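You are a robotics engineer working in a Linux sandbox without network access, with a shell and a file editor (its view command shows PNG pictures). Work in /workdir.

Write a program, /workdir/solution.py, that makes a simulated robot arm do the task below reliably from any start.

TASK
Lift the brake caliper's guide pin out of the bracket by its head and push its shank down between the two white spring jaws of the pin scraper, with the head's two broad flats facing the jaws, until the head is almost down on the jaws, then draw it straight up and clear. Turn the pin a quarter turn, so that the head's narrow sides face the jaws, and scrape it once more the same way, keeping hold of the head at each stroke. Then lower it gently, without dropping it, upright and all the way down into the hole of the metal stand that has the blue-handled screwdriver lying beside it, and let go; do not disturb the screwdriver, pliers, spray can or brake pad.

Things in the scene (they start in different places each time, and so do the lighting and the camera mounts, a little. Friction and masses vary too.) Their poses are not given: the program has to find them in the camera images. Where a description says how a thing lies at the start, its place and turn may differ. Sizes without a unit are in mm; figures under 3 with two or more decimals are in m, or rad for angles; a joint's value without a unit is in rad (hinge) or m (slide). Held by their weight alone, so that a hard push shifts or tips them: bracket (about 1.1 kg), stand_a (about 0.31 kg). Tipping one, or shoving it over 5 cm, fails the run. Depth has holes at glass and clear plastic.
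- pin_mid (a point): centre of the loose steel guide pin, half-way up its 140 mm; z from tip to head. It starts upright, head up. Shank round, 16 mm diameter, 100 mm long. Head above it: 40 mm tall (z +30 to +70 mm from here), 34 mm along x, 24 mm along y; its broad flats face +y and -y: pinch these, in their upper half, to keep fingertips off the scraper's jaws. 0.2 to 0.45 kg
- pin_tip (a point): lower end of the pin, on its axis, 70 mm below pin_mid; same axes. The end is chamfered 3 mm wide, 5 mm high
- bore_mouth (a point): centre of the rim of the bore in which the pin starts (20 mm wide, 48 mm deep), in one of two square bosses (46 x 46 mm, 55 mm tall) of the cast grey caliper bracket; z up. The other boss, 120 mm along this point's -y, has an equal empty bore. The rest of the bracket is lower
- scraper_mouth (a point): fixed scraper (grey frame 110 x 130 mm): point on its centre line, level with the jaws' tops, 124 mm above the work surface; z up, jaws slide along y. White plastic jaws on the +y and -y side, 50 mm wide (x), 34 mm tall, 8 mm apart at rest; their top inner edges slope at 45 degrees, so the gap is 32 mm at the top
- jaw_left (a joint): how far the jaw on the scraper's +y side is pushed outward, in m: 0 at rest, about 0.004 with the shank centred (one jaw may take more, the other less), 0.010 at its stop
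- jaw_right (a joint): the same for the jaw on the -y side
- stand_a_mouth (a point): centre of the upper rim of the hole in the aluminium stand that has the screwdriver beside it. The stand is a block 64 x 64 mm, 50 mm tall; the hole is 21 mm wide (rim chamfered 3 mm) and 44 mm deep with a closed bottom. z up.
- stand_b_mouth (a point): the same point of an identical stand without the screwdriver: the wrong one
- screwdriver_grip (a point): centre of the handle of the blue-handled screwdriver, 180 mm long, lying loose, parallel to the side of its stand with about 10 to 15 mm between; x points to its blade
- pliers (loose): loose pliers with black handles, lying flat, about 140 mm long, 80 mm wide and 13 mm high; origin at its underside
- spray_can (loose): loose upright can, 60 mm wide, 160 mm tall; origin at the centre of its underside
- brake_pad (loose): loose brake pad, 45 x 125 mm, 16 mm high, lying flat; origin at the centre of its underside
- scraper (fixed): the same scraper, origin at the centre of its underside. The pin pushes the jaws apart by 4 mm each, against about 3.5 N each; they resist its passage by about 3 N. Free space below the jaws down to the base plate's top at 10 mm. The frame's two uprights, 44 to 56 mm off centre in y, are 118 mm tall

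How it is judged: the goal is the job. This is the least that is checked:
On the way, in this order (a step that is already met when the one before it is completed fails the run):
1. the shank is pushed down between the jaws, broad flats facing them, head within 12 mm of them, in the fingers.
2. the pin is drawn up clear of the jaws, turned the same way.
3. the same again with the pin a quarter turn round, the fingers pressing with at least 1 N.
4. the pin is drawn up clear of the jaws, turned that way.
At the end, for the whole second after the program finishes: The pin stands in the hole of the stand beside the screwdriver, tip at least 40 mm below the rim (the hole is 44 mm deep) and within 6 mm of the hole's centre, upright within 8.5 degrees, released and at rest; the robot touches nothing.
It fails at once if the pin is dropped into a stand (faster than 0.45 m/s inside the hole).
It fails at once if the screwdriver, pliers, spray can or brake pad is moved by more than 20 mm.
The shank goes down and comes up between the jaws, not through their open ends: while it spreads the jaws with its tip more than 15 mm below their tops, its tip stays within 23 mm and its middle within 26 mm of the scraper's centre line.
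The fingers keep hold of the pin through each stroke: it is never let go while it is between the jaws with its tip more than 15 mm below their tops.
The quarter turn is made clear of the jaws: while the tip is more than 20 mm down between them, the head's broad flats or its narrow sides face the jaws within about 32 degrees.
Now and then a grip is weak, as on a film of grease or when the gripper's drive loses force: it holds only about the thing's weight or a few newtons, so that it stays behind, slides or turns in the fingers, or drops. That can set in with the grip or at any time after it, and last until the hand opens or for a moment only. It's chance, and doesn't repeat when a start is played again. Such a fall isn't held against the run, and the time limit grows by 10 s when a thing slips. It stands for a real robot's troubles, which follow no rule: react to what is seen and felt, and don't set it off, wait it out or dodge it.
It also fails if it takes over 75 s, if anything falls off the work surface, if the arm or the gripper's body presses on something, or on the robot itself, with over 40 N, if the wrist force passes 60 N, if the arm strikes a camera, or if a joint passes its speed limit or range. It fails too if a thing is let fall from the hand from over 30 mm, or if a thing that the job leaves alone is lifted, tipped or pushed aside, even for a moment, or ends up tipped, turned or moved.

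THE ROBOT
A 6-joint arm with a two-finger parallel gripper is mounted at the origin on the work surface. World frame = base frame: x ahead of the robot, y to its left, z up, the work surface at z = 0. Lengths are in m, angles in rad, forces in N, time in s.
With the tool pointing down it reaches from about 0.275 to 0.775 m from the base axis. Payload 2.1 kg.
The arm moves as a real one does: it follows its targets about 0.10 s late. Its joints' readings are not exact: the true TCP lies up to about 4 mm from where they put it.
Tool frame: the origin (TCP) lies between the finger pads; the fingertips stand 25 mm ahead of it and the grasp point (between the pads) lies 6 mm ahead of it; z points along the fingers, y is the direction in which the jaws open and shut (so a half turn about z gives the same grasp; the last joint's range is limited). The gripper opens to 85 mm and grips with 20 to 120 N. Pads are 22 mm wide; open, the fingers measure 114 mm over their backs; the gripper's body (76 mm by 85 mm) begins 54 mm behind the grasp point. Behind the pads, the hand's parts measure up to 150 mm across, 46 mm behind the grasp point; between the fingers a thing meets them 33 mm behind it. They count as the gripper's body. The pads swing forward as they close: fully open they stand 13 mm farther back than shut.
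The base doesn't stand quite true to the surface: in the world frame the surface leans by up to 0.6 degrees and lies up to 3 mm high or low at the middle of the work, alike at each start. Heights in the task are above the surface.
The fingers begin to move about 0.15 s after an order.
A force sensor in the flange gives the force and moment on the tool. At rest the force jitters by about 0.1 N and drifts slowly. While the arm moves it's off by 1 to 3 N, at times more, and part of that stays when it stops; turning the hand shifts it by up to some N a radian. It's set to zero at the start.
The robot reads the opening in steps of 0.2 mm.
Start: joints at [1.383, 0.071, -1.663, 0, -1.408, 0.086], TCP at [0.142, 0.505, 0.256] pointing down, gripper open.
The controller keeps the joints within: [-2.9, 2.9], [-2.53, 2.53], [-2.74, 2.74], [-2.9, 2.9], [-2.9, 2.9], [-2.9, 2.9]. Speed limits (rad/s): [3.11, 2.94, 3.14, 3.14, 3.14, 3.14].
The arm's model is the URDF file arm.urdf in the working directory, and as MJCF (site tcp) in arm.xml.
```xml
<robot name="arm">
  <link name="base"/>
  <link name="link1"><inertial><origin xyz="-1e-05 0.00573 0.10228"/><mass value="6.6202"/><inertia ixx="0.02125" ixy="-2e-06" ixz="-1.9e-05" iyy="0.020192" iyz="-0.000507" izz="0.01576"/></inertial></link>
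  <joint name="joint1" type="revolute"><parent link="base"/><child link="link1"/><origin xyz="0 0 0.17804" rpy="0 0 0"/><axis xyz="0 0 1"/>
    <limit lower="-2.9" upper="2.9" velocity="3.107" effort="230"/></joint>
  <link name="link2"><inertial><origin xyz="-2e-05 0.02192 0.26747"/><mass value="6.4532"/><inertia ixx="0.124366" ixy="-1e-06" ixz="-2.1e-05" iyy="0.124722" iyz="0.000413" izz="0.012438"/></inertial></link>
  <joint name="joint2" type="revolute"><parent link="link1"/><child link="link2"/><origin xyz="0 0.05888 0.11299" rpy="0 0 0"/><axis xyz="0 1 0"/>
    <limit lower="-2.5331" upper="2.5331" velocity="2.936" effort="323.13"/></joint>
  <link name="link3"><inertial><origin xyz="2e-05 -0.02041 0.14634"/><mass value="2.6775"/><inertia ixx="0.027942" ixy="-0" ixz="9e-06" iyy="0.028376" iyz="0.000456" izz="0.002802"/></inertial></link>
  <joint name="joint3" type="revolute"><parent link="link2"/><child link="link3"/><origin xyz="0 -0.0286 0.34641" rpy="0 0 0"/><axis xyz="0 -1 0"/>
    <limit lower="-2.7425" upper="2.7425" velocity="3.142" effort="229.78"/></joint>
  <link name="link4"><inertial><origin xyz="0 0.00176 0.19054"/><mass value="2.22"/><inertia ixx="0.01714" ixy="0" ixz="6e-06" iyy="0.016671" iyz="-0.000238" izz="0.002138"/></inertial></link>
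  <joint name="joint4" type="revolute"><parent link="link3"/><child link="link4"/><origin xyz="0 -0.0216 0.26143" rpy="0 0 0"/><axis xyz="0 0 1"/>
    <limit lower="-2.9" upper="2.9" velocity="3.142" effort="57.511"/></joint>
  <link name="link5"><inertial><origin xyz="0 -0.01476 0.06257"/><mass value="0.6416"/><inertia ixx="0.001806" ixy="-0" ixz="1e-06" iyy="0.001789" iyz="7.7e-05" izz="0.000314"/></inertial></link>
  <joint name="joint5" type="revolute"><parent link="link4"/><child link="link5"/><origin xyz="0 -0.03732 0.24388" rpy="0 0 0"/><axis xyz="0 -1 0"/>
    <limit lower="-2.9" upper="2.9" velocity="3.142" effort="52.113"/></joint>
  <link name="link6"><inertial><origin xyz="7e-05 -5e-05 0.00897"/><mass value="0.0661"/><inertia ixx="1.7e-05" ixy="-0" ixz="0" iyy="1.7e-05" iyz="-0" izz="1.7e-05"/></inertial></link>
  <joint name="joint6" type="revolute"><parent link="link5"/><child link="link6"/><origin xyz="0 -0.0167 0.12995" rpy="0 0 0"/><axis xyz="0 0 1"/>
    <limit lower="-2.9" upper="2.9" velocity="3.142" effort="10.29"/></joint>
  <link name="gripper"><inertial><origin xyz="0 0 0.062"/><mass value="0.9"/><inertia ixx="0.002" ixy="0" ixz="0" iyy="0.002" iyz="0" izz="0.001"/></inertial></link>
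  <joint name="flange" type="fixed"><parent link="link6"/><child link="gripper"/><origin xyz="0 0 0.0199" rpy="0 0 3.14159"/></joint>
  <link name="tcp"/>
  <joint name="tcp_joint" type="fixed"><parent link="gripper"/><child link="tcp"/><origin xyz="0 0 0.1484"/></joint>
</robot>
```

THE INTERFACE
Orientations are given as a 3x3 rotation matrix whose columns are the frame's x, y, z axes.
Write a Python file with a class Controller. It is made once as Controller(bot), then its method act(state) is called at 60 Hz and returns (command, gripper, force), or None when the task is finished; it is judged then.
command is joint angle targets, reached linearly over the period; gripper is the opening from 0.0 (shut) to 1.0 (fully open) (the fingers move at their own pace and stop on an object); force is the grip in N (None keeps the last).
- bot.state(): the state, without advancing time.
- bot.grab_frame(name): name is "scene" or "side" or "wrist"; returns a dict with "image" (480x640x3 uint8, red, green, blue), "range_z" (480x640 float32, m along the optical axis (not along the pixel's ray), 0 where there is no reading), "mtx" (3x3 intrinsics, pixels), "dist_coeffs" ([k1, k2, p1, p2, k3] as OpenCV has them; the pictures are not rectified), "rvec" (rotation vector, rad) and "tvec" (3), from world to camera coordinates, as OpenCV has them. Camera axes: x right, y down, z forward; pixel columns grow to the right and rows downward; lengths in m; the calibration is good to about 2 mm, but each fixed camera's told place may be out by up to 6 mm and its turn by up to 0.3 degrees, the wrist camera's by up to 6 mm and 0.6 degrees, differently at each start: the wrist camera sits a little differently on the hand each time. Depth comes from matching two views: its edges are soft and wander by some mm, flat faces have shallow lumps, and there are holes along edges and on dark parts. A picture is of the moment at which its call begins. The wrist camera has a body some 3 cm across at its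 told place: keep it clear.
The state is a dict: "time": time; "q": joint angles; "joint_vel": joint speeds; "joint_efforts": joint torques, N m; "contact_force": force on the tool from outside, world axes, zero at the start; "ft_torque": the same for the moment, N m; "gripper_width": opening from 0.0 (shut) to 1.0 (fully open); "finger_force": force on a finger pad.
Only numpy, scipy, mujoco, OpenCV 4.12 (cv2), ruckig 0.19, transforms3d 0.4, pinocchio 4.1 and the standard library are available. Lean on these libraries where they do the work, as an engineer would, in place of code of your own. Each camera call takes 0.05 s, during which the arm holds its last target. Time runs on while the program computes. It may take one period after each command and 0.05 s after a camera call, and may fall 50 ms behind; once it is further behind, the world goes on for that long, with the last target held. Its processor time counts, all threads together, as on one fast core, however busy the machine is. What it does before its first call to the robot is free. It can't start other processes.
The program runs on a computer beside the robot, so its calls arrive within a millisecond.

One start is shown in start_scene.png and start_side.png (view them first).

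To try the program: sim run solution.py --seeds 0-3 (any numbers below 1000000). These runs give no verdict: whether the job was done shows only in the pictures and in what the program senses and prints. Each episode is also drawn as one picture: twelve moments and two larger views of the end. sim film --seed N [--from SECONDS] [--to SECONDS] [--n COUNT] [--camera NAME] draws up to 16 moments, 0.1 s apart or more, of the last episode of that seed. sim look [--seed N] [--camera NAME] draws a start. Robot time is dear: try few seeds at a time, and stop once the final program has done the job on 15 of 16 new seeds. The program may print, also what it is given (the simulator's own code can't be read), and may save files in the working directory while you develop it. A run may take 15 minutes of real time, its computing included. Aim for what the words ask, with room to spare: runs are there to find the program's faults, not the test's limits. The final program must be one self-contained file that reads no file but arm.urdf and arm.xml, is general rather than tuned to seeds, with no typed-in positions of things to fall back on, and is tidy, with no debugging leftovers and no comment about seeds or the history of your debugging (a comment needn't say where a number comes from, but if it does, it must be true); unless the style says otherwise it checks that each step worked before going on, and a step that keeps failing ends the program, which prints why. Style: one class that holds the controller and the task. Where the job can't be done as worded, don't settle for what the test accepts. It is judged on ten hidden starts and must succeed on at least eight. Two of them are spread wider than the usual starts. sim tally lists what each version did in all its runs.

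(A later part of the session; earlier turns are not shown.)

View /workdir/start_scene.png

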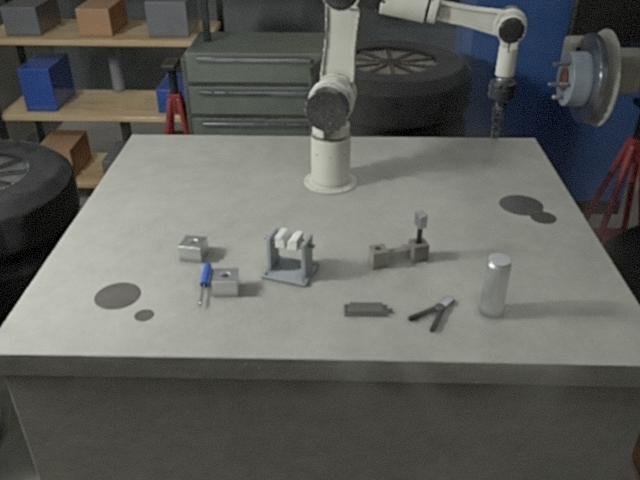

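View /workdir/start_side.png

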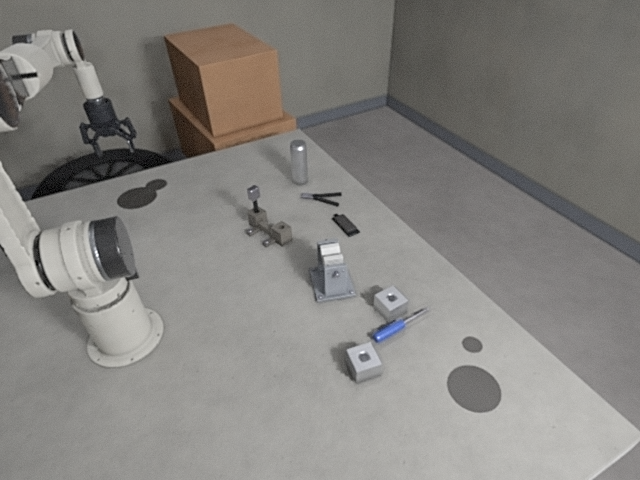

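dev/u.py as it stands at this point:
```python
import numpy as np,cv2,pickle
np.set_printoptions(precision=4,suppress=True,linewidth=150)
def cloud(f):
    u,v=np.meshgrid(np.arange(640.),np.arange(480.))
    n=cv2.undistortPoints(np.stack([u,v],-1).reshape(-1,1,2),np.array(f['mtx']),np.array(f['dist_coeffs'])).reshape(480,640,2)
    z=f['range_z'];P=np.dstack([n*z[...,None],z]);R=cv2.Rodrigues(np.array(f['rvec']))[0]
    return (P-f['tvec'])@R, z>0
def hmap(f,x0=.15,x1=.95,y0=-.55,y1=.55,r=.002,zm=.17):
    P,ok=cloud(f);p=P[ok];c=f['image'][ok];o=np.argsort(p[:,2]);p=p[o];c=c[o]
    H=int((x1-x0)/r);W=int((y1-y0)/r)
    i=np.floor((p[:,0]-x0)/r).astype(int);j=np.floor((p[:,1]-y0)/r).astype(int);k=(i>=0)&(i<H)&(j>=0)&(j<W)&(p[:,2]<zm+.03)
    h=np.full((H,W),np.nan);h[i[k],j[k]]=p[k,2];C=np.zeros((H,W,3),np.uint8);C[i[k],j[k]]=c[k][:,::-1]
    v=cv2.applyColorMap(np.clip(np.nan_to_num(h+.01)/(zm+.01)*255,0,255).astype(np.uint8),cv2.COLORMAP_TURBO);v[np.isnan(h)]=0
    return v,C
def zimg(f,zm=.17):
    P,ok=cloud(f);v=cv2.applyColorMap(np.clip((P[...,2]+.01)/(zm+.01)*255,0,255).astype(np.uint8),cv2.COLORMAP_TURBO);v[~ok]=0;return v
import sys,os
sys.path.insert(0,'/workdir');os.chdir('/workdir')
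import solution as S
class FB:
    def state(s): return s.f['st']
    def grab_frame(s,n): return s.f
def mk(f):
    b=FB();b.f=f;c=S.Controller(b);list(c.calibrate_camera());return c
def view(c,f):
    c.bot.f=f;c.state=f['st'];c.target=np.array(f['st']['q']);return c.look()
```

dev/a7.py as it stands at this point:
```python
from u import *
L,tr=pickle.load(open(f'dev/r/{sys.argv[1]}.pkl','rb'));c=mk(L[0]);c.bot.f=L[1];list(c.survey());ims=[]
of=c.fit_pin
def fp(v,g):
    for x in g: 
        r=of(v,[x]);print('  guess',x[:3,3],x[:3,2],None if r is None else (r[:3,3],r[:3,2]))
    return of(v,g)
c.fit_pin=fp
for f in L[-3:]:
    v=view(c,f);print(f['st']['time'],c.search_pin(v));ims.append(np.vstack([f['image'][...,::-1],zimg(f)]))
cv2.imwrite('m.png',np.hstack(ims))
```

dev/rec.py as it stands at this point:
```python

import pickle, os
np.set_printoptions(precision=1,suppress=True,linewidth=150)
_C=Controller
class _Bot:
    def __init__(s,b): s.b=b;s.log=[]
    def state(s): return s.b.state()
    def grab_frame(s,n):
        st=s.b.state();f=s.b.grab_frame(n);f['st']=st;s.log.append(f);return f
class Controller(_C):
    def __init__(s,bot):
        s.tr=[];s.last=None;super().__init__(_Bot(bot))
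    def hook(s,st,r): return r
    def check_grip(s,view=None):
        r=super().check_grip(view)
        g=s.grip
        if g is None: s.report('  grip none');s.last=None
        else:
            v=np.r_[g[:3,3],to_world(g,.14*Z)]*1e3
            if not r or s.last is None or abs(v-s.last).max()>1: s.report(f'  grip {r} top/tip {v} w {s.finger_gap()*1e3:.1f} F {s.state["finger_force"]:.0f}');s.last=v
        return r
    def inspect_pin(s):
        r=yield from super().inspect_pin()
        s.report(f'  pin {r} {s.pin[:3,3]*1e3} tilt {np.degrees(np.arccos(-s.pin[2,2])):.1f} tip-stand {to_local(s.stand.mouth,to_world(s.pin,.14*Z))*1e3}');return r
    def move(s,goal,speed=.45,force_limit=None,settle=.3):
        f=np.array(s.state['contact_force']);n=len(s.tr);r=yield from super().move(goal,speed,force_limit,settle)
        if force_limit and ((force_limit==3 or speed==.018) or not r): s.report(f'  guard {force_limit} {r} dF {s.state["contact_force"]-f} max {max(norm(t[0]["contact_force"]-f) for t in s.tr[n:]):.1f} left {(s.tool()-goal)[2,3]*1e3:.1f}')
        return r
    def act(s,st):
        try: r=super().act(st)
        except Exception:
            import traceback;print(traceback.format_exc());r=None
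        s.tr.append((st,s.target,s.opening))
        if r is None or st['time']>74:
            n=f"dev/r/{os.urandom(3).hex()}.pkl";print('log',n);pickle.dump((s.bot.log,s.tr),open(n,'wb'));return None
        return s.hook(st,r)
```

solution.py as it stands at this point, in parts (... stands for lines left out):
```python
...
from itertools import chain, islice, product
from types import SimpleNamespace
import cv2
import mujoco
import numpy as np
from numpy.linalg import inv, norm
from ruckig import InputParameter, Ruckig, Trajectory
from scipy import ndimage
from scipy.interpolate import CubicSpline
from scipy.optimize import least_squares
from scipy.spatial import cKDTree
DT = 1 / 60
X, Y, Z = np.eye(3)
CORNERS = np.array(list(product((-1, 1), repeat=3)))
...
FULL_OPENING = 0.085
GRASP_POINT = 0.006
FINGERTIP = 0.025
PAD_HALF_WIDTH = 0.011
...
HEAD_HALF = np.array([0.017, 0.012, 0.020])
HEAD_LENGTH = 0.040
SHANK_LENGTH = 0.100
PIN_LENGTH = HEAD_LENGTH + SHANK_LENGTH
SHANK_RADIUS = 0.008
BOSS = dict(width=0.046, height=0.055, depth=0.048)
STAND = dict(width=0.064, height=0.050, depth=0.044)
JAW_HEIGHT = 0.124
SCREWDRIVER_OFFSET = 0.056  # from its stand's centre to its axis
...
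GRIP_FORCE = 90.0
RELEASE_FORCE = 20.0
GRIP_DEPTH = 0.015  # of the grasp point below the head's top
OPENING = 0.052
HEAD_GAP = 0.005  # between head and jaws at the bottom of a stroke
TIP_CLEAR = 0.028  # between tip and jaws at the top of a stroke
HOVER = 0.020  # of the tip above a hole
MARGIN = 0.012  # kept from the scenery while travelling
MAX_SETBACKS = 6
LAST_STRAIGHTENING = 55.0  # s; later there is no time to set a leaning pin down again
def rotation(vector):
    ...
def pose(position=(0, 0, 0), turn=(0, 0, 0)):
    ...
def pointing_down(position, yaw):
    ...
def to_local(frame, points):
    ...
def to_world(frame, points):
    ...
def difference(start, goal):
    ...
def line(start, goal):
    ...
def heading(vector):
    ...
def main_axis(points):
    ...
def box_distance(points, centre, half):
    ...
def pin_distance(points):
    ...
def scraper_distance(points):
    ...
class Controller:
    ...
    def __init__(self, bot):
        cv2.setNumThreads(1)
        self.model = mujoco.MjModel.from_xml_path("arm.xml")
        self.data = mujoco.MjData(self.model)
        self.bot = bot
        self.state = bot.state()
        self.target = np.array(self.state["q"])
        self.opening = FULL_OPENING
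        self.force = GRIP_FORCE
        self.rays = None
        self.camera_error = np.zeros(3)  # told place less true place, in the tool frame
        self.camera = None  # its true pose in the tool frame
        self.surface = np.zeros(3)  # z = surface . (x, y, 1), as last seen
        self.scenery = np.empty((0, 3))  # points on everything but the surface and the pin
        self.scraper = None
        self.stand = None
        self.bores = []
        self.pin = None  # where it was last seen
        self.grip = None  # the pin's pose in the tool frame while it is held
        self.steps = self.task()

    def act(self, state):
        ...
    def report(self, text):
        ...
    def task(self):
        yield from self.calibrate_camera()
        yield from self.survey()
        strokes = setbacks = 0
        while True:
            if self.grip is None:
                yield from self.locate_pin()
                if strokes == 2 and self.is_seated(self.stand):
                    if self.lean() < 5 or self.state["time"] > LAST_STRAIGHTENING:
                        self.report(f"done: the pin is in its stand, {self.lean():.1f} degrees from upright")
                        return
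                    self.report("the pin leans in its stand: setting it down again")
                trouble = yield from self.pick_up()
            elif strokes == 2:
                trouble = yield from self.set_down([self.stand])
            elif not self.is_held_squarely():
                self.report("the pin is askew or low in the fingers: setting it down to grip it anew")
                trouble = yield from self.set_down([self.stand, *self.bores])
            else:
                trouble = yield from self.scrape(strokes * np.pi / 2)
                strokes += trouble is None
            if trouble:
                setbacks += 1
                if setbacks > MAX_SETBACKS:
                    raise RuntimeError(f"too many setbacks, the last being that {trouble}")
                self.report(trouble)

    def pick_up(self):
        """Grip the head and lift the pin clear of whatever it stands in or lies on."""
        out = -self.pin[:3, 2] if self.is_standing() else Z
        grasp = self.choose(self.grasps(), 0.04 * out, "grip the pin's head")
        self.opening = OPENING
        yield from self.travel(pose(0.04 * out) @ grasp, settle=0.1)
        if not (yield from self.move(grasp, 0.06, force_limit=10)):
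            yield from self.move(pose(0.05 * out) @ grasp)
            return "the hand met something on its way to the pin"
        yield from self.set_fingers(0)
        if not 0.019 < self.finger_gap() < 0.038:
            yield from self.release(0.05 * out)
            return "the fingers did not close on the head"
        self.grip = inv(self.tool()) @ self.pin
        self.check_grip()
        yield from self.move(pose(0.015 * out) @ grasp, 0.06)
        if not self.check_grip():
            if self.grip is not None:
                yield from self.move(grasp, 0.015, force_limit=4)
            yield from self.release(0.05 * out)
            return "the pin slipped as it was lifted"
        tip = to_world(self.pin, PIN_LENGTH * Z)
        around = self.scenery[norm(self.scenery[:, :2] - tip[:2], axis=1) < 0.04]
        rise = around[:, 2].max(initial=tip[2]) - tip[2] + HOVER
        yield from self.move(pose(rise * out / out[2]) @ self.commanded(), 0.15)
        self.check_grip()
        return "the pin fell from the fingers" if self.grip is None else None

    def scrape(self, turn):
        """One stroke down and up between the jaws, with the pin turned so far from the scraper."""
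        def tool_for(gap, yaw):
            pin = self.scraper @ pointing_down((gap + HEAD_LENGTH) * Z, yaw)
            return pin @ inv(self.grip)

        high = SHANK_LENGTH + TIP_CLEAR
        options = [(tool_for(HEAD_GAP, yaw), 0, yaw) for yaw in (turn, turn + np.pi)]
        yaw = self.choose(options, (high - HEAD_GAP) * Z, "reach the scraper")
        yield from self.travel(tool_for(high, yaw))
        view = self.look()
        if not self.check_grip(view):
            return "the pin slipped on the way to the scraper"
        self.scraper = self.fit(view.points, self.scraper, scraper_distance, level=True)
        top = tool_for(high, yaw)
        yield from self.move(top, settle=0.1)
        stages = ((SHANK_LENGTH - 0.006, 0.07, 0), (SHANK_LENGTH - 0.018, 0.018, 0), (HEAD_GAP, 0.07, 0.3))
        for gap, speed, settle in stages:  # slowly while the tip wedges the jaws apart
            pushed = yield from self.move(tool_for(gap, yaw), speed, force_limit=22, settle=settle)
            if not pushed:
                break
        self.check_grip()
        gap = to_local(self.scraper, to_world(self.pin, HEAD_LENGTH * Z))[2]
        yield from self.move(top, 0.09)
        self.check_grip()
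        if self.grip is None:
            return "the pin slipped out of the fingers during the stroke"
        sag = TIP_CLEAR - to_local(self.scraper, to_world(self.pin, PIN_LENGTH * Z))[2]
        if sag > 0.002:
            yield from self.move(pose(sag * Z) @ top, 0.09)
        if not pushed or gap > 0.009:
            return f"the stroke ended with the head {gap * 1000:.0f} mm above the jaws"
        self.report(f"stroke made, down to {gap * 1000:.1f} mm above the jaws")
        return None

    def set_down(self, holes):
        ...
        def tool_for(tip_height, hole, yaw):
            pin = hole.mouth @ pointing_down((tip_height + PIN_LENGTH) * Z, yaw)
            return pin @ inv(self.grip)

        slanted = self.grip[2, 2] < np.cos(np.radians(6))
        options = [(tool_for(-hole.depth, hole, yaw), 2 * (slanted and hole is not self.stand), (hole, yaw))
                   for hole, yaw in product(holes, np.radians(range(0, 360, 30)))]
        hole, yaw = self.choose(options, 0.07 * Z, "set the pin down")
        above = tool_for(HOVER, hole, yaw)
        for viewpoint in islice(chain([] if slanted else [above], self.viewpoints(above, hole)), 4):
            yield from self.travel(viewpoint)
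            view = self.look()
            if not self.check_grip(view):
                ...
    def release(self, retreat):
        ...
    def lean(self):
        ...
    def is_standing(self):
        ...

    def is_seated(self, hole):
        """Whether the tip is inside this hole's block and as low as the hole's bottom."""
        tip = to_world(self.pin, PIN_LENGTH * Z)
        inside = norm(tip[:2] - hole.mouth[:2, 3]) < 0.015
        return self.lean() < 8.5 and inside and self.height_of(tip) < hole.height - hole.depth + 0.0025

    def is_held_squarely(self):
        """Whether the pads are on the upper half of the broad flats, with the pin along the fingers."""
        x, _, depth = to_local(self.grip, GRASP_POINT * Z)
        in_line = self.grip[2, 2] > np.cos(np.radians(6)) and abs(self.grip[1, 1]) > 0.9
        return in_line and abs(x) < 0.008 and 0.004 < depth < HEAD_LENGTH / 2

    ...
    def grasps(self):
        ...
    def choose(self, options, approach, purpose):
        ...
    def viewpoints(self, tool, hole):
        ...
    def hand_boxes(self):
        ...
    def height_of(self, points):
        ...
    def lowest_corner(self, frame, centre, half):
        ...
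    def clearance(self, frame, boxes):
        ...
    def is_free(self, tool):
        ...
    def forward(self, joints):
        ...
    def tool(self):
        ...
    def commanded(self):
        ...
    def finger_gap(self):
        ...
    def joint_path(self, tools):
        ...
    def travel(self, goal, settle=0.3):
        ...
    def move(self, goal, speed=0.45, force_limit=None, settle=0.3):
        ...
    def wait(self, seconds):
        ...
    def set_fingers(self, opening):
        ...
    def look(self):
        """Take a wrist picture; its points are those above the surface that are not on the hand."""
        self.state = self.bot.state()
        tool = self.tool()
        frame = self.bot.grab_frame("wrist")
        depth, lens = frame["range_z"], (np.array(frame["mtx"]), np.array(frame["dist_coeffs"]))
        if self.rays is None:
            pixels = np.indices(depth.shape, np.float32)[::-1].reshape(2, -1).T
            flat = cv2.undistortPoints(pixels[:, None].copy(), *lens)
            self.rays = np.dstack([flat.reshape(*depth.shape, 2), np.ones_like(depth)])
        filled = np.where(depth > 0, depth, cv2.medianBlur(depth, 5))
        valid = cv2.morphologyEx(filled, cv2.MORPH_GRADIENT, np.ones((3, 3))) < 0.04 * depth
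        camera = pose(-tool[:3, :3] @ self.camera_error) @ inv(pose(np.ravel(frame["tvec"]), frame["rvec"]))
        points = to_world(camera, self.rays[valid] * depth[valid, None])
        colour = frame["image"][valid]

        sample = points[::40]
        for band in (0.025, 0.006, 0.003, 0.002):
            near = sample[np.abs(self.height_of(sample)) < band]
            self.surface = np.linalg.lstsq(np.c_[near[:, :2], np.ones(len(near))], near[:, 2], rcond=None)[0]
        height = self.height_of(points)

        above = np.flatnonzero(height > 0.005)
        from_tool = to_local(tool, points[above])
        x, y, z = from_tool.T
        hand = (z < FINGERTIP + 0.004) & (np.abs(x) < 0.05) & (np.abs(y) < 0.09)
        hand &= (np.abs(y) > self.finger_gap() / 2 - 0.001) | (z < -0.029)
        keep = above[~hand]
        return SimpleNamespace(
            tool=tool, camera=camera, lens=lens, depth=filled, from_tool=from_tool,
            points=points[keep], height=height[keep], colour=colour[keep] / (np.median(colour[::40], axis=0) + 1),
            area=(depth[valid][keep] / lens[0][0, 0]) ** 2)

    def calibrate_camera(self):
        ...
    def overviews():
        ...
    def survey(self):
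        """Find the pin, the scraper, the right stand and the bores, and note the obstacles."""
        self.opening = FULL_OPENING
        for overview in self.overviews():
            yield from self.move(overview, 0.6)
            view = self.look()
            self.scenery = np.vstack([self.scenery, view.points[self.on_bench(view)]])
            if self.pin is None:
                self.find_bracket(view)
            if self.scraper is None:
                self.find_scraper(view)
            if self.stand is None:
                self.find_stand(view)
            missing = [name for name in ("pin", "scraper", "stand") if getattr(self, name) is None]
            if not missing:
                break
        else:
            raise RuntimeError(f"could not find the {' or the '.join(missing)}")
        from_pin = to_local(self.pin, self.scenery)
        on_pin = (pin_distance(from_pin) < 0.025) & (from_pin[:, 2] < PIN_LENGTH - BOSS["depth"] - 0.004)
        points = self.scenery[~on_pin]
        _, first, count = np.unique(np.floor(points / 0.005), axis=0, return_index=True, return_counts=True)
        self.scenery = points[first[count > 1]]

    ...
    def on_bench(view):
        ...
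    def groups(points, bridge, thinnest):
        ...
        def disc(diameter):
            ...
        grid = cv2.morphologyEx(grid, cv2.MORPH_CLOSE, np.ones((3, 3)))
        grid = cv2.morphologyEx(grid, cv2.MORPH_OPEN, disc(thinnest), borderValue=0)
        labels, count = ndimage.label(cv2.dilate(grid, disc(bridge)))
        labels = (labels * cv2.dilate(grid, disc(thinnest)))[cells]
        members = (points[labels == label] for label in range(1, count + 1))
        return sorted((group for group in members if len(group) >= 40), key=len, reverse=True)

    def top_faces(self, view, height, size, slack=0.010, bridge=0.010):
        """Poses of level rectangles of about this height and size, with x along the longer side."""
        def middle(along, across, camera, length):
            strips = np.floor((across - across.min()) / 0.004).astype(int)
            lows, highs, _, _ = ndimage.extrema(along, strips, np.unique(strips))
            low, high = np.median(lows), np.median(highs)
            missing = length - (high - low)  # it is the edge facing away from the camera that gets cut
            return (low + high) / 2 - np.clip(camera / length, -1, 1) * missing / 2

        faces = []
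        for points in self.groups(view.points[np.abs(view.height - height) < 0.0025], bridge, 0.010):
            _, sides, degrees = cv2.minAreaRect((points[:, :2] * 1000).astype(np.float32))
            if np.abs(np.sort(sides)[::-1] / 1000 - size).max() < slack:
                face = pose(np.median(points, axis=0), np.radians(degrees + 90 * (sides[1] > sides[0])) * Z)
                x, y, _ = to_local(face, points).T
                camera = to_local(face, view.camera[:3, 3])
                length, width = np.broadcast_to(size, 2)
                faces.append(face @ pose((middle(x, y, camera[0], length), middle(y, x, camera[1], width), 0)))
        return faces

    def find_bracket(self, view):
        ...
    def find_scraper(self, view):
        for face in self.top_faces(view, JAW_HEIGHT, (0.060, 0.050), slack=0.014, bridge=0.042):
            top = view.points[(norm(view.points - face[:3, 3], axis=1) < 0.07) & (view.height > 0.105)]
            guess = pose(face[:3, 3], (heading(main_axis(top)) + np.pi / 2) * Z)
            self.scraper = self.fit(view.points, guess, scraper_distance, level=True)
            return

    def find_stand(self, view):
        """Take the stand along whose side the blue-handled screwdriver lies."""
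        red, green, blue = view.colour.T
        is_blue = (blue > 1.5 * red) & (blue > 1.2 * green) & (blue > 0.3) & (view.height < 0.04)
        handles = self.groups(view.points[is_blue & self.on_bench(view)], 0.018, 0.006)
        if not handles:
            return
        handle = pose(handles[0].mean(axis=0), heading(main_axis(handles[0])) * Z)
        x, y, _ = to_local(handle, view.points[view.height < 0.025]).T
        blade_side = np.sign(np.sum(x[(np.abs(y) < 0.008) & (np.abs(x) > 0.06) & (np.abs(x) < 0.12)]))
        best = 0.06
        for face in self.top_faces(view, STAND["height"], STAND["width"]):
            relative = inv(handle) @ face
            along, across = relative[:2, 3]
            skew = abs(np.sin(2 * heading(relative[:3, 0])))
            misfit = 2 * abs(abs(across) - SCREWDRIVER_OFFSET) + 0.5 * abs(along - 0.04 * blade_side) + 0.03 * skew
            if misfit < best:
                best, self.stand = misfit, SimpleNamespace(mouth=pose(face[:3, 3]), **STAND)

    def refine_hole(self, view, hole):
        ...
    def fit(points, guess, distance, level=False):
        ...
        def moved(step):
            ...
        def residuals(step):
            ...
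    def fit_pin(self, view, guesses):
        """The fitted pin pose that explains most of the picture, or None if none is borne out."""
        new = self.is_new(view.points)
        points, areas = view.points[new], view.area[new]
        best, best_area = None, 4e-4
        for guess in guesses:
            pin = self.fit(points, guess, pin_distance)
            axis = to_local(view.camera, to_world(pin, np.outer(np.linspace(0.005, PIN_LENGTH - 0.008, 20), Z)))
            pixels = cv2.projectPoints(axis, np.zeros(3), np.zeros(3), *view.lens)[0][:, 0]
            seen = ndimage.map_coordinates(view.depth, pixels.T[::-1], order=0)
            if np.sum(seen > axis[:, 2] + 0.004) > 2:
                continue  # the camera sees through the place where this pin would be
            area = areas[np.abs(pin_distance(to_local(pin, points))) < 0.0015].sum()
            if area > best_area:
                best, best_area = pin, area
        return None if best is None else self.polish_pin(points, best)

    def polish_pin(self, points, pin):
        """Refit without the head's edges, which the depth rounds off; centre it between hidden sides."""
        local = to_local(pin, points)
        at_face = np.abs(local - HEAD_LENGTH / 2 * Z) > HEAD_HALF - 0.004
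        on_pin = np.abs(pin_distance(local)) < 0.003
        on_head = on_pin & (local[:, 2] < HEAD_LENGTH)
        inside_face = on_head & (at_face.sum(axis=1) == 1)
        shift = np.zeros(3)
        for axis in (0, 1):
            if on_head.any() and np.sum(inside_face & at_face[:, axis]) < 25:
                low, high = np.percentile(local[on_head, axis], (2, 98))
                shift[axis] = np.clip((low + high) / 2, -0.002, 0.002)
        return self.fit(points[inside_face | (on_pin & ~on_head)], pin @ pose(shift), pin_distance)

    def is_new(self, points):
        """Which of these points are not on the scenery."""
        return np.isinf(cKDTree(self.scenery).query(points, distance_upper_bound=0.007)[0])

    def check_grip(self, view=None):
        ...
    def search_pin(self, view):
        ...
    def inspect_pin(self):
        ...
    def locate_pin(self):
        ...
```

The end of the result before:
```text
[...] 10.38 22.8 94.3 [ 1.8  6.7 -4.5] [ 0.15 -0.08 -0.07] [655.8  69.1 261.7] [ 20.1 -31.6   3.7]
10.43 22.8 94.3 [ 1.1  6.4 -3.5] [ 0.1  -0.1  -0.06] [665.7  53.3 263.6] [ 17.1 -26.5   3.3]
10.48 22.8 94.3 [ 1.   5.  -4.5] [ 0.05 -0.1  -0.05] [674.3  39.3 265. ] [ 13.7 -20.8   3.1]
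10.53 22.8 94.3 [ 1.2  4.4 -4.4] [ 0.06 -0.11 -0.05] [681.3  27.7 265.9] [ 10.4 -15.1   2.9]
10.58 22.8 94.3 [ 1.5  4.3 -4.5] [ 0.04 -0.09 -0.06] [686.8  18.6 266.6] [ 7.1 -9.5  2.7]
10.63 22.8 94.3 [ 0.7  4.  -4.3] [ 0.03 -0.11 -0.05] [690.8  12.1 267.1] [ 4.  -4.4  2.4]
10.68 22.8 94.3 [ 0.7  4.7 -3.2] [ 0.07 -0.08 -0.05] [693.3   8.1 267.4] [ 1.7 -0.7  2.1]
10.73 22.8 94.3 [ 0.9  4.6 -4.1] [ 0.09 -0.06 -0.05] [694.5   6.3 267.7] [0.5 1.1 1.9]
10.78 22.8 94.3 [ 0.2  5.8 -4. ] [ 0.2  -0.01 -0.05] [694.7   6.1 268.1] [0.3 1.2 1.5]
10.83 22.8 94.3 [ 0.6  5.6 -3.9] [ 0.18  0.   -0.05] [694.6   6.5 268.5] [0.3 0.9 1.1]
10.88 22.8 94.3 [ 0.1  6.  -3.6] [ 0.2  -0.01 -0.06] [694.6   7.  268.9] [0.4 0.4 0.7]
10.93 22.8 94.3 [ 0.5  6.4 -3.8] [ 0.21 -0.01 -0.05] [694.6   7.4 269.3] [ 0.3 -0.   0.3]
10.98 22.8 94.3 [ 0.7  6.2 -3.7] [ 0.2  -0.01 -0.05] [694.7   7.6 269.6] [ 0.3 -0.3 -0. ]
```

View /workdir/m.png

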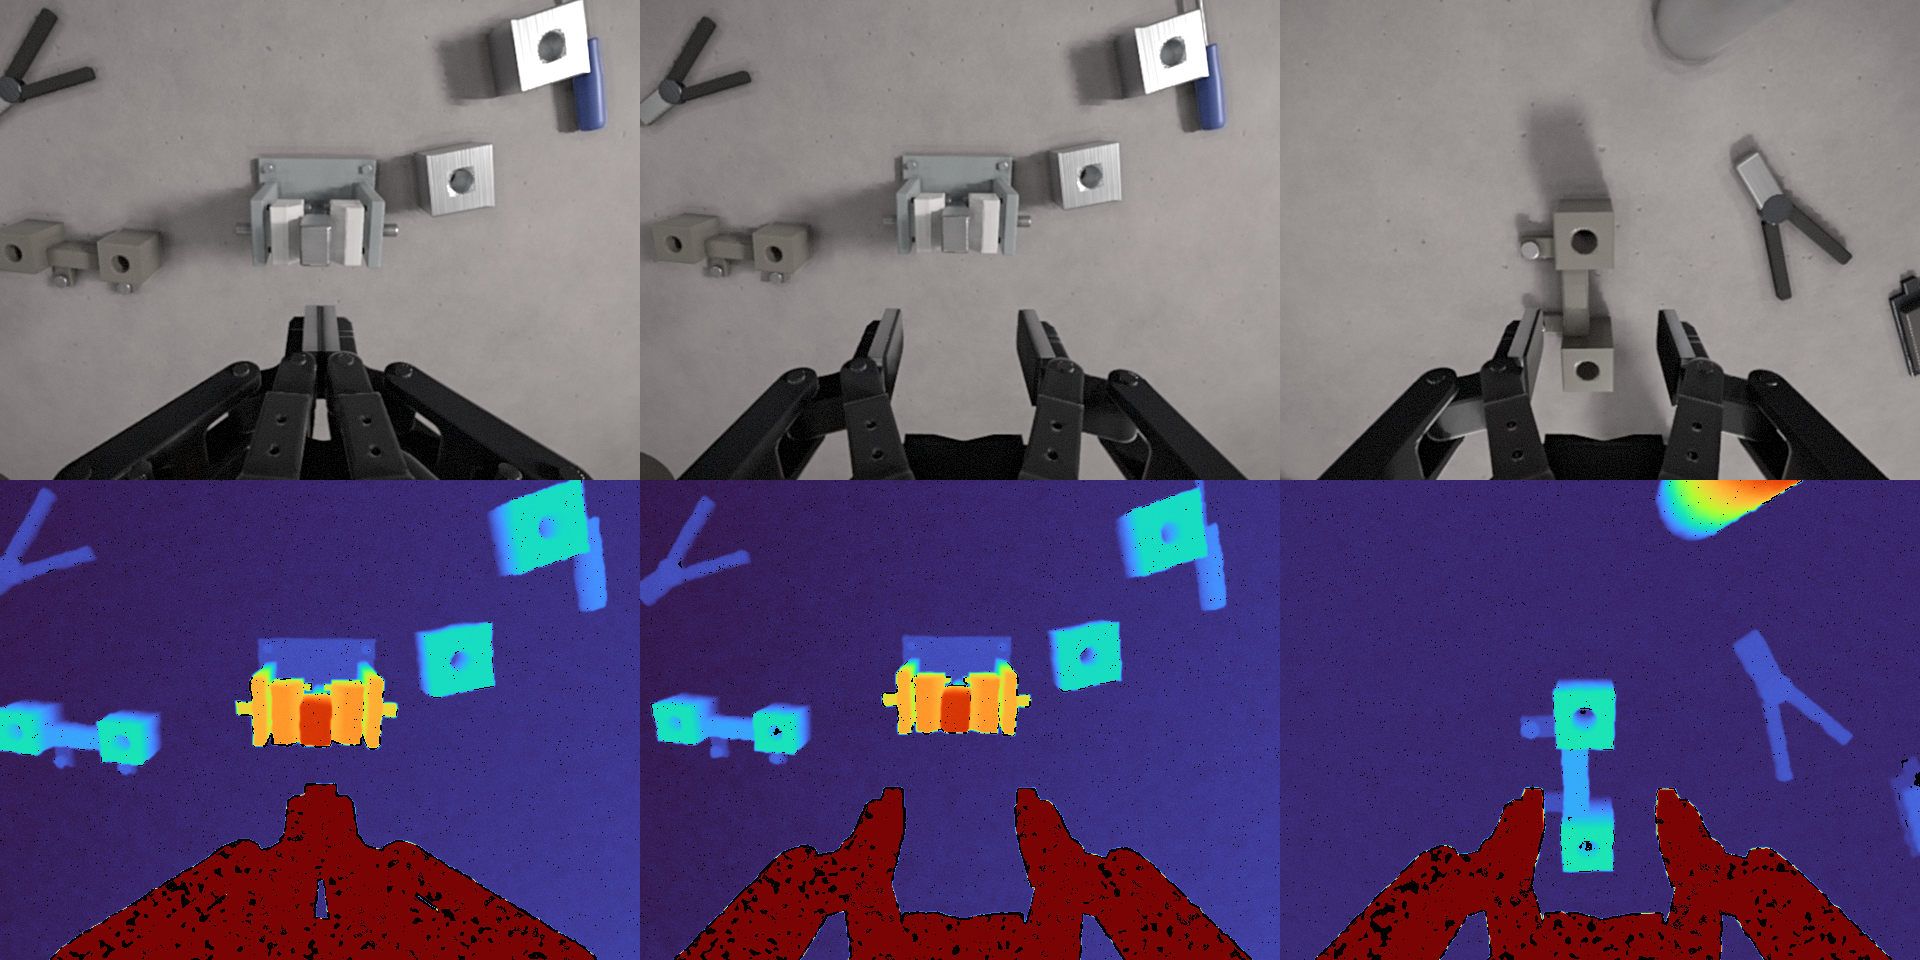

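```bash
cd /workdir; cat > dev/a8.py <<'E'
from u import *
L,tr=pickle.load(open(f'dev/r/ca45e7.pkl','rb'));c=mk(L[0]);c.bot.f=L[1];list(c.survey())
v=view(c,L[-2]);p=v.points[c.is_new(v.points)]
pin=c.fit(p,S.pointing_down([.4881,-.0722,.148],0),S.pin_distance);print(pin)
ax=S.to_local(v.camera,S.to_world(pin,np.outer(np.linspace(.005,.132,20),S.Z)));px=cv2.projectPoints(ax,np.zeros(3),np.zeros(3),*v.lens)[0][:,0]
print((S.ndimage.map_coordinates(v.depth,px.T[::-1],order=0)-ax[:,2])*1e3)
E
python3 dev/a8.py; python3 - <<'E'
s=open('solution.py').read()
def rep(a,b):
    global s
    assert s.count(a)==1,a
    s=s.replace(a,b)
rep('''        self.scenery = points[first[count > 1]]
''','''        ticks = np.linspace(-0.5, 0.5, 9) * BOSS["width"]
        boss_top = np.array(list(product(ticks, ticks, (0,))))  # the pin hides a part of it
        self.scenery = np.vstack([points[first[count > 1]], *(to_world(bore.mouth, boss_top) for bore in self.bores)])
        columns = np.vstack([self.scenery - drop * Z for drop in np.arange(0, 0.2, 0.006)])
        self.solids = cKDTree(columns[self.height_of(columns) > 0])
''')
rep("cKDTree(self.scenery).query","self.solids.query")
rep('"""Which of these points are not on the scenery."""','"""Which of these points are neither on the scenery nor under it."""')
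rep("        self.scraper = None\n","        self.solids = None  # search tree of the scenery, filled down to the surface\n        self.scraper = None\n")
rep('''            axis = to_local(view.camera, to_world(pin, np.outer(np.linspace(0.005, PIN_LENGTH - 0.008, 20), Z)))
''','''            axis = to_world(pin, np.outer(np.linspace(0.005, PIN_LENGTH - 0.008, 20), Z))
            if self.height_of(axis).min() < -0.003:
                continue
            axis = to_local(view.camera, axis[self.is_new(axis) | (np.arange(len(axis)) == 0)])
''')
open('solution.py','w').write(s)
E
python3 dev/a8.py; python3 dev/a7.py ca45e7
```

```text
[[ 0.959  -0.276   0.0651  0.4855]
 [-0.2746 -0.9611 -0.0294 -0.0707]
 [ 0.0706  0.0103 -0.9974  0.148 ]
 [ 0.      0.      0.      1.    ]]
[ -4.8783 -12.8437 -19.1448 -25.5267 -32.8309 -39.239  -46.6677 -53.1391 -57.1129 -58.1901 -56.6002 -55.7217 -49.5584  -0.5117   7.8625  18.9633
  25.3547  22.083   15.878    9.4873]
[[ 0.9536 -0.2994 -0.033   0.4859]
 [-0.3004 -0.9533 -0.0316 -0.0729]
 [-0.0219  0.0401 -0.999   0.1483]
 [ 0.      0.      0.      1.    ]]
[ -5.8768 -11.4574 -19.283  -25.5177 -32.5991 -39.5807 -46.3202 -53.431  -60.8427 -66.1776 -72.3713 -76.8129 -81.119  -81.2119 -82.7632 -84.8766
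 -87.4382 -90.4256 -84.8417 -40.5468]
  guess [ 0.4884 -0.0722  0.1481] [ 0. -0. -1.] (array([ 0.4857, -0.0735,  0.1486]), array([-0.0305, -0.0169, -0.9994]))
  guess [ 0.4884 -0.0722  0.1481] [ 0. -0. -1.] (array([ 0.4857, -0.0735,  0.1486]), array([-0.0305, -0.0169, -0.9994]))
  guess [ 0.4884 -0.0722  0.1481] [ 0. -0. -1.] (array([ 0.4914, -0.0718,  0.1483]), array([-0.0235, -0.0219, -0.9995]))
  guess [ 0.4884 -0.0722  0.1481] [ 0.  0. -1.] (array([ 0.4865, -0.0714,  0.1485]), array([-0.0381, -0.0275, -0.9989]))
  guess [ 0.5172 -0.0938 -0.0056] [-0.1964  0.1355  0.9711] None
  guess [ 0.5172 -0.0938 -0.0056] [-0.1964  0.1355  0.9711] None
  guess [ 0.4871 -0.073   0.1436] [ 0.1964 -0.1355 -0.9711] (array([ 0.4864, -0.0715,  0.1485]), array([-0.0369, -0.0271, -0.999 ]))
  guess [ 0.4871 -0.073   0.1436] [ 0.1964 -0.1355 -0.9711] (array([ 0.4922, -0.0698,  0.1482]), array([-0.0281, -0.0344, -0.999 ]))
16.0583 [[-0.9259  0.3759 -0.0369  0.4864]
 [ 0.3769  0.9258 -0.0271 -0.0715]
 [ 0.024  -0.039  -0.999   0.1485]
 [ 0.      0.      0.      1.    ]]
  guess [ 0.4881 -0.0722  0.148 ] [ 0. -0. -1.] (array([ 0.4872, -0.0696,  0.1483]), array([-0.043 , -0.0494, -0.9979]))
  guess [ 0.4881 -0.0722  0.148 ] [ 0. -0. -1.] (array([ 0.4872, -0.0696,  0.1483]), array([-0.043 , -0.0494, -0.9979]))
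  guess [ 0.4881 -0.0722  0.148 ] [ 0. -0. -1.] (array([ 0.4872, -0.0696,  0.1483]), array([-0.043 , -0.0494, -0.9979]))
  guess [ 0.4881 -0.0722  0.148 ] [ 0.  0. -1.] (array([ 0.4872, -0.0696,  0.1483]), array([-0.043 , -0.0494, -0.9979]))
  guess [ 0.5175 -0.0935 -0.0053] [-0.2     0.1281  0.9714] None
  guess [ 0.5175 -0.0935 -0.0053] [-0.2     0.1281  0.9714] None
  guess [ 0.4868 -0.0739  0.1435] [ 0.2    -0.1281 -0.9714] (array([ 0.4872, -0.0697,  0.1483]), array([-0.0425, -0.0498, -0.9979]))
  guess [ 0.4868 -0.0739  0.1435] [ 0.2    -0.1281 -0.9714] (array([ 0.4914, -0.0721,  0.1481]), array([-0.0291, -0.0465, -0.9985]))
17.225 [[-0.9511  0.3061 -0.0425  0.4872]
 [ 0.308   0.9501 -0.0498 -0.0697]
 [ 0.0251 -0.0604 -0.9979  0.1483]
 [ 0.      0.      0.      1.    ]]
  guess [0.4864 0.1825 0.0208] [-0.3044 -0.579   0.7564] None
  guess [0.4864 0.1825 0.0208] [-0.3044 -0.579   0.7564] None
  guess [0.4808 0.1719 0.0347] [ 0.3044  0.579  -0.7564] None
  guess [0.4808 0.1719 0.0347] [ 0.3044  0.579  -0.7564] None
19.3167 None
```

```bash
cd /workdir; python3 - <<'E'
s=open('solution.py').read()
def rep(a,b):
    global s
    assert s.count(a)==1,a
    s=s.replace(a,b)
a=s.index("            axis = to_world(pin, np.outer");b=s.index("            area = areas[")
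s=s[:a]+s[b:]
rep("            if area > best_area:","            if area > best_area and self.is_possible(view, pin):")
rep('''    def polish_pin(''','''    def is_possible(self, view, pin):
        """A pin cannot reach below the surface, lie wholly in the scenery or be where the camera sees through."""
        axis = to_world(pin, np.outer(np.linspace(0.005, PIN_LENGTH - 0.008, 20), Z))
        exposed = to_local(view.camera, axis[self.is_new(axis)])
        if self.height_of(axis).min() < -0.003 or not len(exposed):
            return False
        pixels = cv2.projectPoints(exposed, np.zeros(3), np.zeros(3), *view.lens)[0][:, 0]
        seen = ndimage.map_coordinates(view.depth, pixels.T[::-1], order=0)
        return np.sum(seen > exposed[:, 2] + 0.004) <= 2

    def polish_pin(''')
rep("depth=filled, from_tool=from_tool,","from_tool=from_tool, depth=cv2.erode(filled, np.ones((5, 5))),")
a=s.index("        self.grip = inv(self.tool()) @ self.pin");b=s.index("        tip = to_world(self.pin, PIN_LENGTH * Z)\n        around")
s=s[:a]+'''        self.grip = inv(self.tool()) @ self.pin
        self.check_grip()
        resting = self.pin
        if self.is_pinching():
            yield from self.move(pose(0.015 * out) @ grasp, 0.06)
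        if not (self.check_grip() and self.is_pinching()):
            risen = max((self.pin - resting)[:3, 3] @ out, 0)
            yield from self.move(pose(-risen * out) @ self.commanded(), 0.015, force_limit=4, settle=0)
            yield from self.release(0.05 * out)
            return "the grip was weak or the pin slipped as it was lifted"
'''+s[b:]
rep('''    def is_held_squarely''','''    def is_pinching(self):
        return self.state["finger_force"] > GRIP_FORCE / 3

    def is_held_squarely''')
rep('''            elif not self.is_held_squarely():
                self.report("the pin is askew or low in the fingers: setting it down to grip it anew")''','''            elif not (self.is_pinching() and self.is_held_squarely()):
                self.report("the grip is weak, shallow or askew: setting the pin down to grip it anew")''')
rep('''        if not self.check_grip(view):
            return "the pin slipped on the way to the scraper"''','''        if not (self.check_grip(view) and self.is_pinching()):
            return "the grip gave way before the stroke"''')
a=s.index("        for face in self.top_faces(view, JAW_HEIGHT");b=s.index("    def find_stand")
s=s[:a]+'''        tops = view.points[np.abs(view.height - JAW_HEIGHT + 0.006) < 0.010]
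        for group in self.groups(tops, 0.042, 0.010):
            top = tops[norm(tops - group.mean(axis=0), axis=1) < 0.085]
            centre = top.mean(axis=0)
            centre[2] += JAW_HEIGHT - self.height_of(centre)
            guess = pose(centre, (heading(main_axis(top)) + np.pi / 2) * Z)
            scraper = self.fit(view.points, guess, scraper_distance, level=True)
            local = to_local(scraper, top)
            if np.mean(np.abs(scraper_distance(local)) < 0.003) > 0.7 and np.ptp(local[:, 1]) > 0.095:
                self.scraper = scraper
                return

'''+s[b:]
rep("slack=0.010, bridge=0.010)","slack=0.010)")
rep("< 0.0025], bridge, 0.010)","< 0.0025], 0.010, 0.010)")
open('solution.py','w').write(s)
t=s.replace("            if misfit < best:","            print('   mis',round(misfit,3),round(along,3),round(across,3),blade_side)\n            if misfit < best:").replace("            local = to_local(scraper, top)\n","            local = to_local(scraper, top);print('   scr',np.mean(np.abs(scraper_distance(local)) < 0.003).round(2),np.ptp(local[:, 1]).round(3),(scraper-guess)[:3,3])\n").replace("        handle = pose(handles","        print('   blue',[len(h) for h in handles],np.median((blue/red)[is_blue]).round(2))\n        handle = pose(handles")
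open('dev/dbg.py','w').write(t)
E
sed -i 's/pickle.dump((s.bot.log,/pickle.dump((s.bot.log[:3]+s.bot.log[3:][-14:],/' dev/rec.py
cat > dev/a9.py <<'E'
import u,dbg,glob
from u import *
u.S=dbg;seen=set()
for fn in sorted(glob.glob('dev/r/*.pkl')):
    try:L,tr=pickle.load(open(fn,'rb'))
    except Exception: continue
    c=mk(L[0]);k=tuple((c.camera_error*700).round())
    if k in seen: continue
    seen.add(k);c.bot.f=L[1];print(fn);list(c.survey());print('   bores',len(c.bores))
for r in(.28,.7,.75,.775):
  print(r,[c.joint_path(S.line(c.commanded(),S.pointing_down([r,0,z],0))) is not None for z in(.14,.2,.29,.32)])
E
python3 dev/a9.py 2>&1 | grep -v Warn
```

```text
  print('   blue',[len(h) for h in handles],np.median((blue/red)[is_blue]).round(2))
dev/r/018a7d.pkl
   scr 0.99 0.116 [-0.0041 -0.0007 -0.0001]
   blue [541] 2.01
   mis 0.034 -0.075 -0.048 -1.0
   mis 0.268 -0.081 -0.174 -1.0
   bores 2
dev/r/03b5f7.pkl
   scr 0.99 0.116 [-0.0017  0.0052  0.0001]
   blue [442] 1.89
   mis 0.011 -0.051 -0.055 -1.0
   mis 0.24 0.051 -0.152 -1.0
   bores 2
dev/r/0d6825.pkl
   scr 1.0 0.115 [ 0.0037 -0.0007 -0.0003]
   blue [568] 1.8
   mis 0.315 -0.259 -0.152 -1.0
   mis 0.013 -0.06 -0.055 -1.0
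   bores 2
dev/r/3e7fb7.pkl
   scr 0.99 0.114 [-0.0036  0.0026 -0.0003]
   blue [535] 1.83
   mis 0.028 -0.075 -0.052 -1.0
   mis 0.133 0.108 -0.037 -1.0
   bores 2
dev/r/508368.pkl
   scr 0.97 0.114 [-0.0012  0.004  -0.0007]
   blue [613] 2.03
   mis 0.503 -0.387 -0.209 -1.0
   mis 0.016 -0.065 -0.055 -1.0
   bores 2
dev/r/559648.pkl
   scr 0.98 0.113 [-0.0025  0.003   0.0001]
   blue [642] 2.08
   mis 0.015 -0.062 -0.054 -1.0
   mis 0.158 0.05 0.101 -1.0
   bores 2
dev/r/996ea9.pkl
   scr 1.0 0.123 [ 0.0027 -0.0025 -0.0003]
   blue [356] 1.89
   mis 0.289 -0.034 -0.191 -1.0
   mis 0.013 -0.027 -0.056 -1.0
   bores 2
dev/r/b2d93b.pkl
   scr 1.0 0.115 [ 0.0013 -0.0035 -0.0001]
   blue [587] 1.88
   mis 0.321 0.006 0.201 -1.0
   mis 0.02 -0.074 -0.054 -1.0
   bores 2
dev/r/ce3131.pkl
   scr 1.0 0.113 [ 0.0044 -0.0005 -0.0003]
   blue [441] 1.76
   mis 0.011 -0.033 -0.052 -1.0
   mis 0.345 -0.184 -0.179 -1.0
   bores 2
0.28 [True, True, True, True]
0.7 [True, True, True, True]
0.75 [True, True, True, True]
0.775 [True, True, True, True]
```

```bash
cd /workdir; sed -i 's/blue > 1.5 \* red/blue > 1.4 * red/; s/along - 0.04 \* blade_side/along - 0.05 * blade_side/' solution.py; cat solution.py dev/rec.py > dev/run.py; sim run dev/run.py --seeds 100-107 | grep -v "drawn\|guard 22 True\|grip True\|printed"
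```

```text
seed 100: ran (33.34 s, 0.53 s of it while the program computed)
  peaks (forces smoothed over 0.04 s; joint_speed as a share of its limit): {'wrist_N': 5.84, 'joint_speed': 0.56}
      4.9 s:   pin True [427.5 295.6 146.2] tilt 0.5 tip-stand [-25.  639.9 -43.7]
     16.2 s: stroke made, down to 4.5 mm above the jaws
     23.4 s: stroke made, down to 4.5 mm above the jaws
     29.1 s:   guard 3 False dF [-0.5  0.5  5.8] max 6.0 left 3.7
     31.9 s:   pin True [ 450.9 -342.9  145.2] tilt 0.3 tip-stand [  1.   -0.5 -43.6]
     31.9 s: done: the pin is in its stand, 0.3 degrees from upright
    log dev/r/7ec32d.pkl
seed 101: ran (33.12 s, 0.38 s of it while the program computed)
  peaks (forces smoothed over 0.04 s; joint_speed as a share of its limit): {'wrist_N': 6.83, 'joint_speed': 0.56}
      4.8 s:   pin True [484.9 239.8 146.1] tilt 0.4 tip-stand [ 89.1 487.1 -45. ]
     15.9 s: stroke made, down to 4.5 mm above the jaws
     22.9 s: stroke made, down to 4.4 mm above the jaws
     28.9 s:   guard 3 False dF [-0.3  0.2  6. ] max 6.3 left 3.3
     31.7 s:   pin True [ 394.2 -243.6  145.9] tilt 0.5 tip-stand [  1.   -0.3 -43.8]
     31.7 s: done: the pin is in its stand, 0.5 degrees from upright
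    log dev/r/7fce99.pkl
seed 102: ran (33.42 s, 0.42 s of it while the program computed)
  peaks (forces smoothed over 0.04 s; joint_speed as a share of its limit): {'wrist_N': 5.98, 'joint_speed': 0.56}
      4.8 s:   pin True [378.5 227.4 146.7] tilt 0.3 tip-stand [-59.9 489.5 -46. ]
     15.9 s: stroke made, down to 4.5 mm above the jaws
     23.0 s: stroke made, down to 4.5 mm above the jaws
     29.3 s:   guard 3 False dF [0.2 0.1 7. ] max 7.2 left 2.9
     32.0 s:   pin True [ 437.  -259.2  145.4] tilt 0.4 tip-stand [  1.1  -0.3 -44. ]
     32.0 s: done: the pin is in its stand, 0.4 degrees from upright
    log dev/r/d6eb15.pkl
seed 103: ran (39.48 s, 1.1 s of it while the program computed)
  peaks (forces smoothed over 0.04 s; joint_speed as a share of its limit): {'wrist_N': 6.02, 'joint_speed': 0.56}
      4.8 s:   pin True [401.7 203.5 146.3] tilt 0.7 tip-stand [-183.3  540.4  -42.6]
      8.0 s:   grip False top/tip [ -0.5   0.5   3.7  -0.6   0.8 143.7] w 21.9 F 93
     11.3 s: the grip was weak or the pin slipped as it was lifted
     11.3 s:   pin True [401.5 203.5 146.4] tilt 0.8 tip-stand [-183.8  539.4  -42.6]
     22.3 s: stroke made, down to 4.4 mm above the jaws
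     29.4 s: stroke made, down to 4.5 mm above the jaws
     35.3 s:   guard 3 False dF [-0.4  0.6  4.2] max 4.4 left 3.4
     38.0 s:   pin True [ 582.1 -334.7  144.1] tilt 1.2 tip-stand [ -0.7   0.5 -43.7]
     38.0 s: done: the pin is in its stand, 1.2 degrees from upright
    log dev/r/c99e20.pkl
seed 104: ran (33.12 s, 0.54 s of it while the program computed)
  peaks (forces smoothed over 0.04 s; joint_speed as a share of its limit): {'wrist_N': 6.36, 'joint_speed': 0.56}
      4.9 s:   pin True [521.2 273.5 146. ] tilt 0.3 tip-stand [-95.2 573.3 -46. ]
     16.0 s: stroke made, down to 4.5 mm above the jaws
     23.1 s: stroke made, down to 4.5 mm above the jaws
     29.0 s:   guard 3 False dF [-0.7  0.   5.1] max 5.2 left 3.3
     31.7 s:   pin True [ 611.9 -298.1  144.5] tilt 0.4 tip-stand [ -0.1   0.1 -43.8]
     31.7 s: done: the pin is in its stand, 0.4 degrees from upright
    log dev/r/d16b25.pkl
seed 105: ran (33.78 s, 0.52 s of it while the program computed)
  peaks (forces smoothed over 0.04 s; joint_speed as a share of its limit): {'wrist_N': 5.96, 'joint_speed': 0.56}
      5.1 s:   pin True [490.3 426.1 145.2] tilt 0.6 tip-stand [-103.3  742.8  -44.1]
     16.6 s: stroke made, down to 4.4 mm above the jaws
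     23.8 s: stroke made, down to 4.4 mm above the jaws
     29.6 s:   guard 3 False dF [-0.6  0.   4. ] max 4.3 left 3.4
     32.4 s:   pin True [ 585.1 -317.   143.7] tilt 0.0 tip-stand [  1.2  -0.2 -43.8]
     32.4 s: done: the pin is in its stand, 0.0 degrees from upright
    log dev/r/c31604.pkl
seed 106: ran (33.54 s, 0.57 s of it while the program computed)
  peaks (forces smoothed over 0.04 s; joint_speed as a share of its limit): {'wrist_N': 6.07, 'joint_speed': 0.56}
      5.0 s:   pin True [569.6 346.9 145.2] tilt 0.3 tip-stand [-66.7 545.4 -42.3]
     16.2 s: stroke made, down to 4.5 mm above the jaws
     23.3 s: stroke made, down to 4.5 mm above the jaws
     29.4 s:   guard 3 False dF [0.  0.3 4.9] max 5.2 left 3.5
     32.1 s:   pin True [ 632.8 -198.6  143.9] tilt 0.3 tip-stand [  0.6  -0.1 -43.7]
     32.1 s: done: the pin is in its stand, 0.3 degrees from upright
    log dev/r/728bef.pkl
seed 107: ran (39.5 s, 0.82 s of it while the program computed)
  peaks (forces smoothed over 0.04 s; joint_speed as a share of its limit): {'wrist_N': 5.43, 'joint_speed': 0.56}
      4.9 s:   pin True [482.  294.9 145.9] tilt 1.2 tip-stand [ 92.3 565.4 -43.2]
      9.0 s:   grip none
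      9.0 s: the pin fell from the fingers
     11.3 s:   pin True [481.5 297.  146. ] tilt 0.6 tip-stand [ 93.7 566.3 -43.1]
     22.4 s: stroke made, down to 4.6 mm above the jaws
     29.5 s: stroke made, down to 4.5 mm above the jaws
     35.3 s:   guard 3 False dF [0.1 0.7 6.5] max 6.9 left 3.3
     38.1 s:   pin True [ 382.  -267.2  145.9] tilt 0.6 tip-stand [  0.9   0.2 -43.8]
     38.1 s: done: the pin is in its stand, 0.6 degrees from upright
    log dev/r/b52eac.pkl
8 run
```

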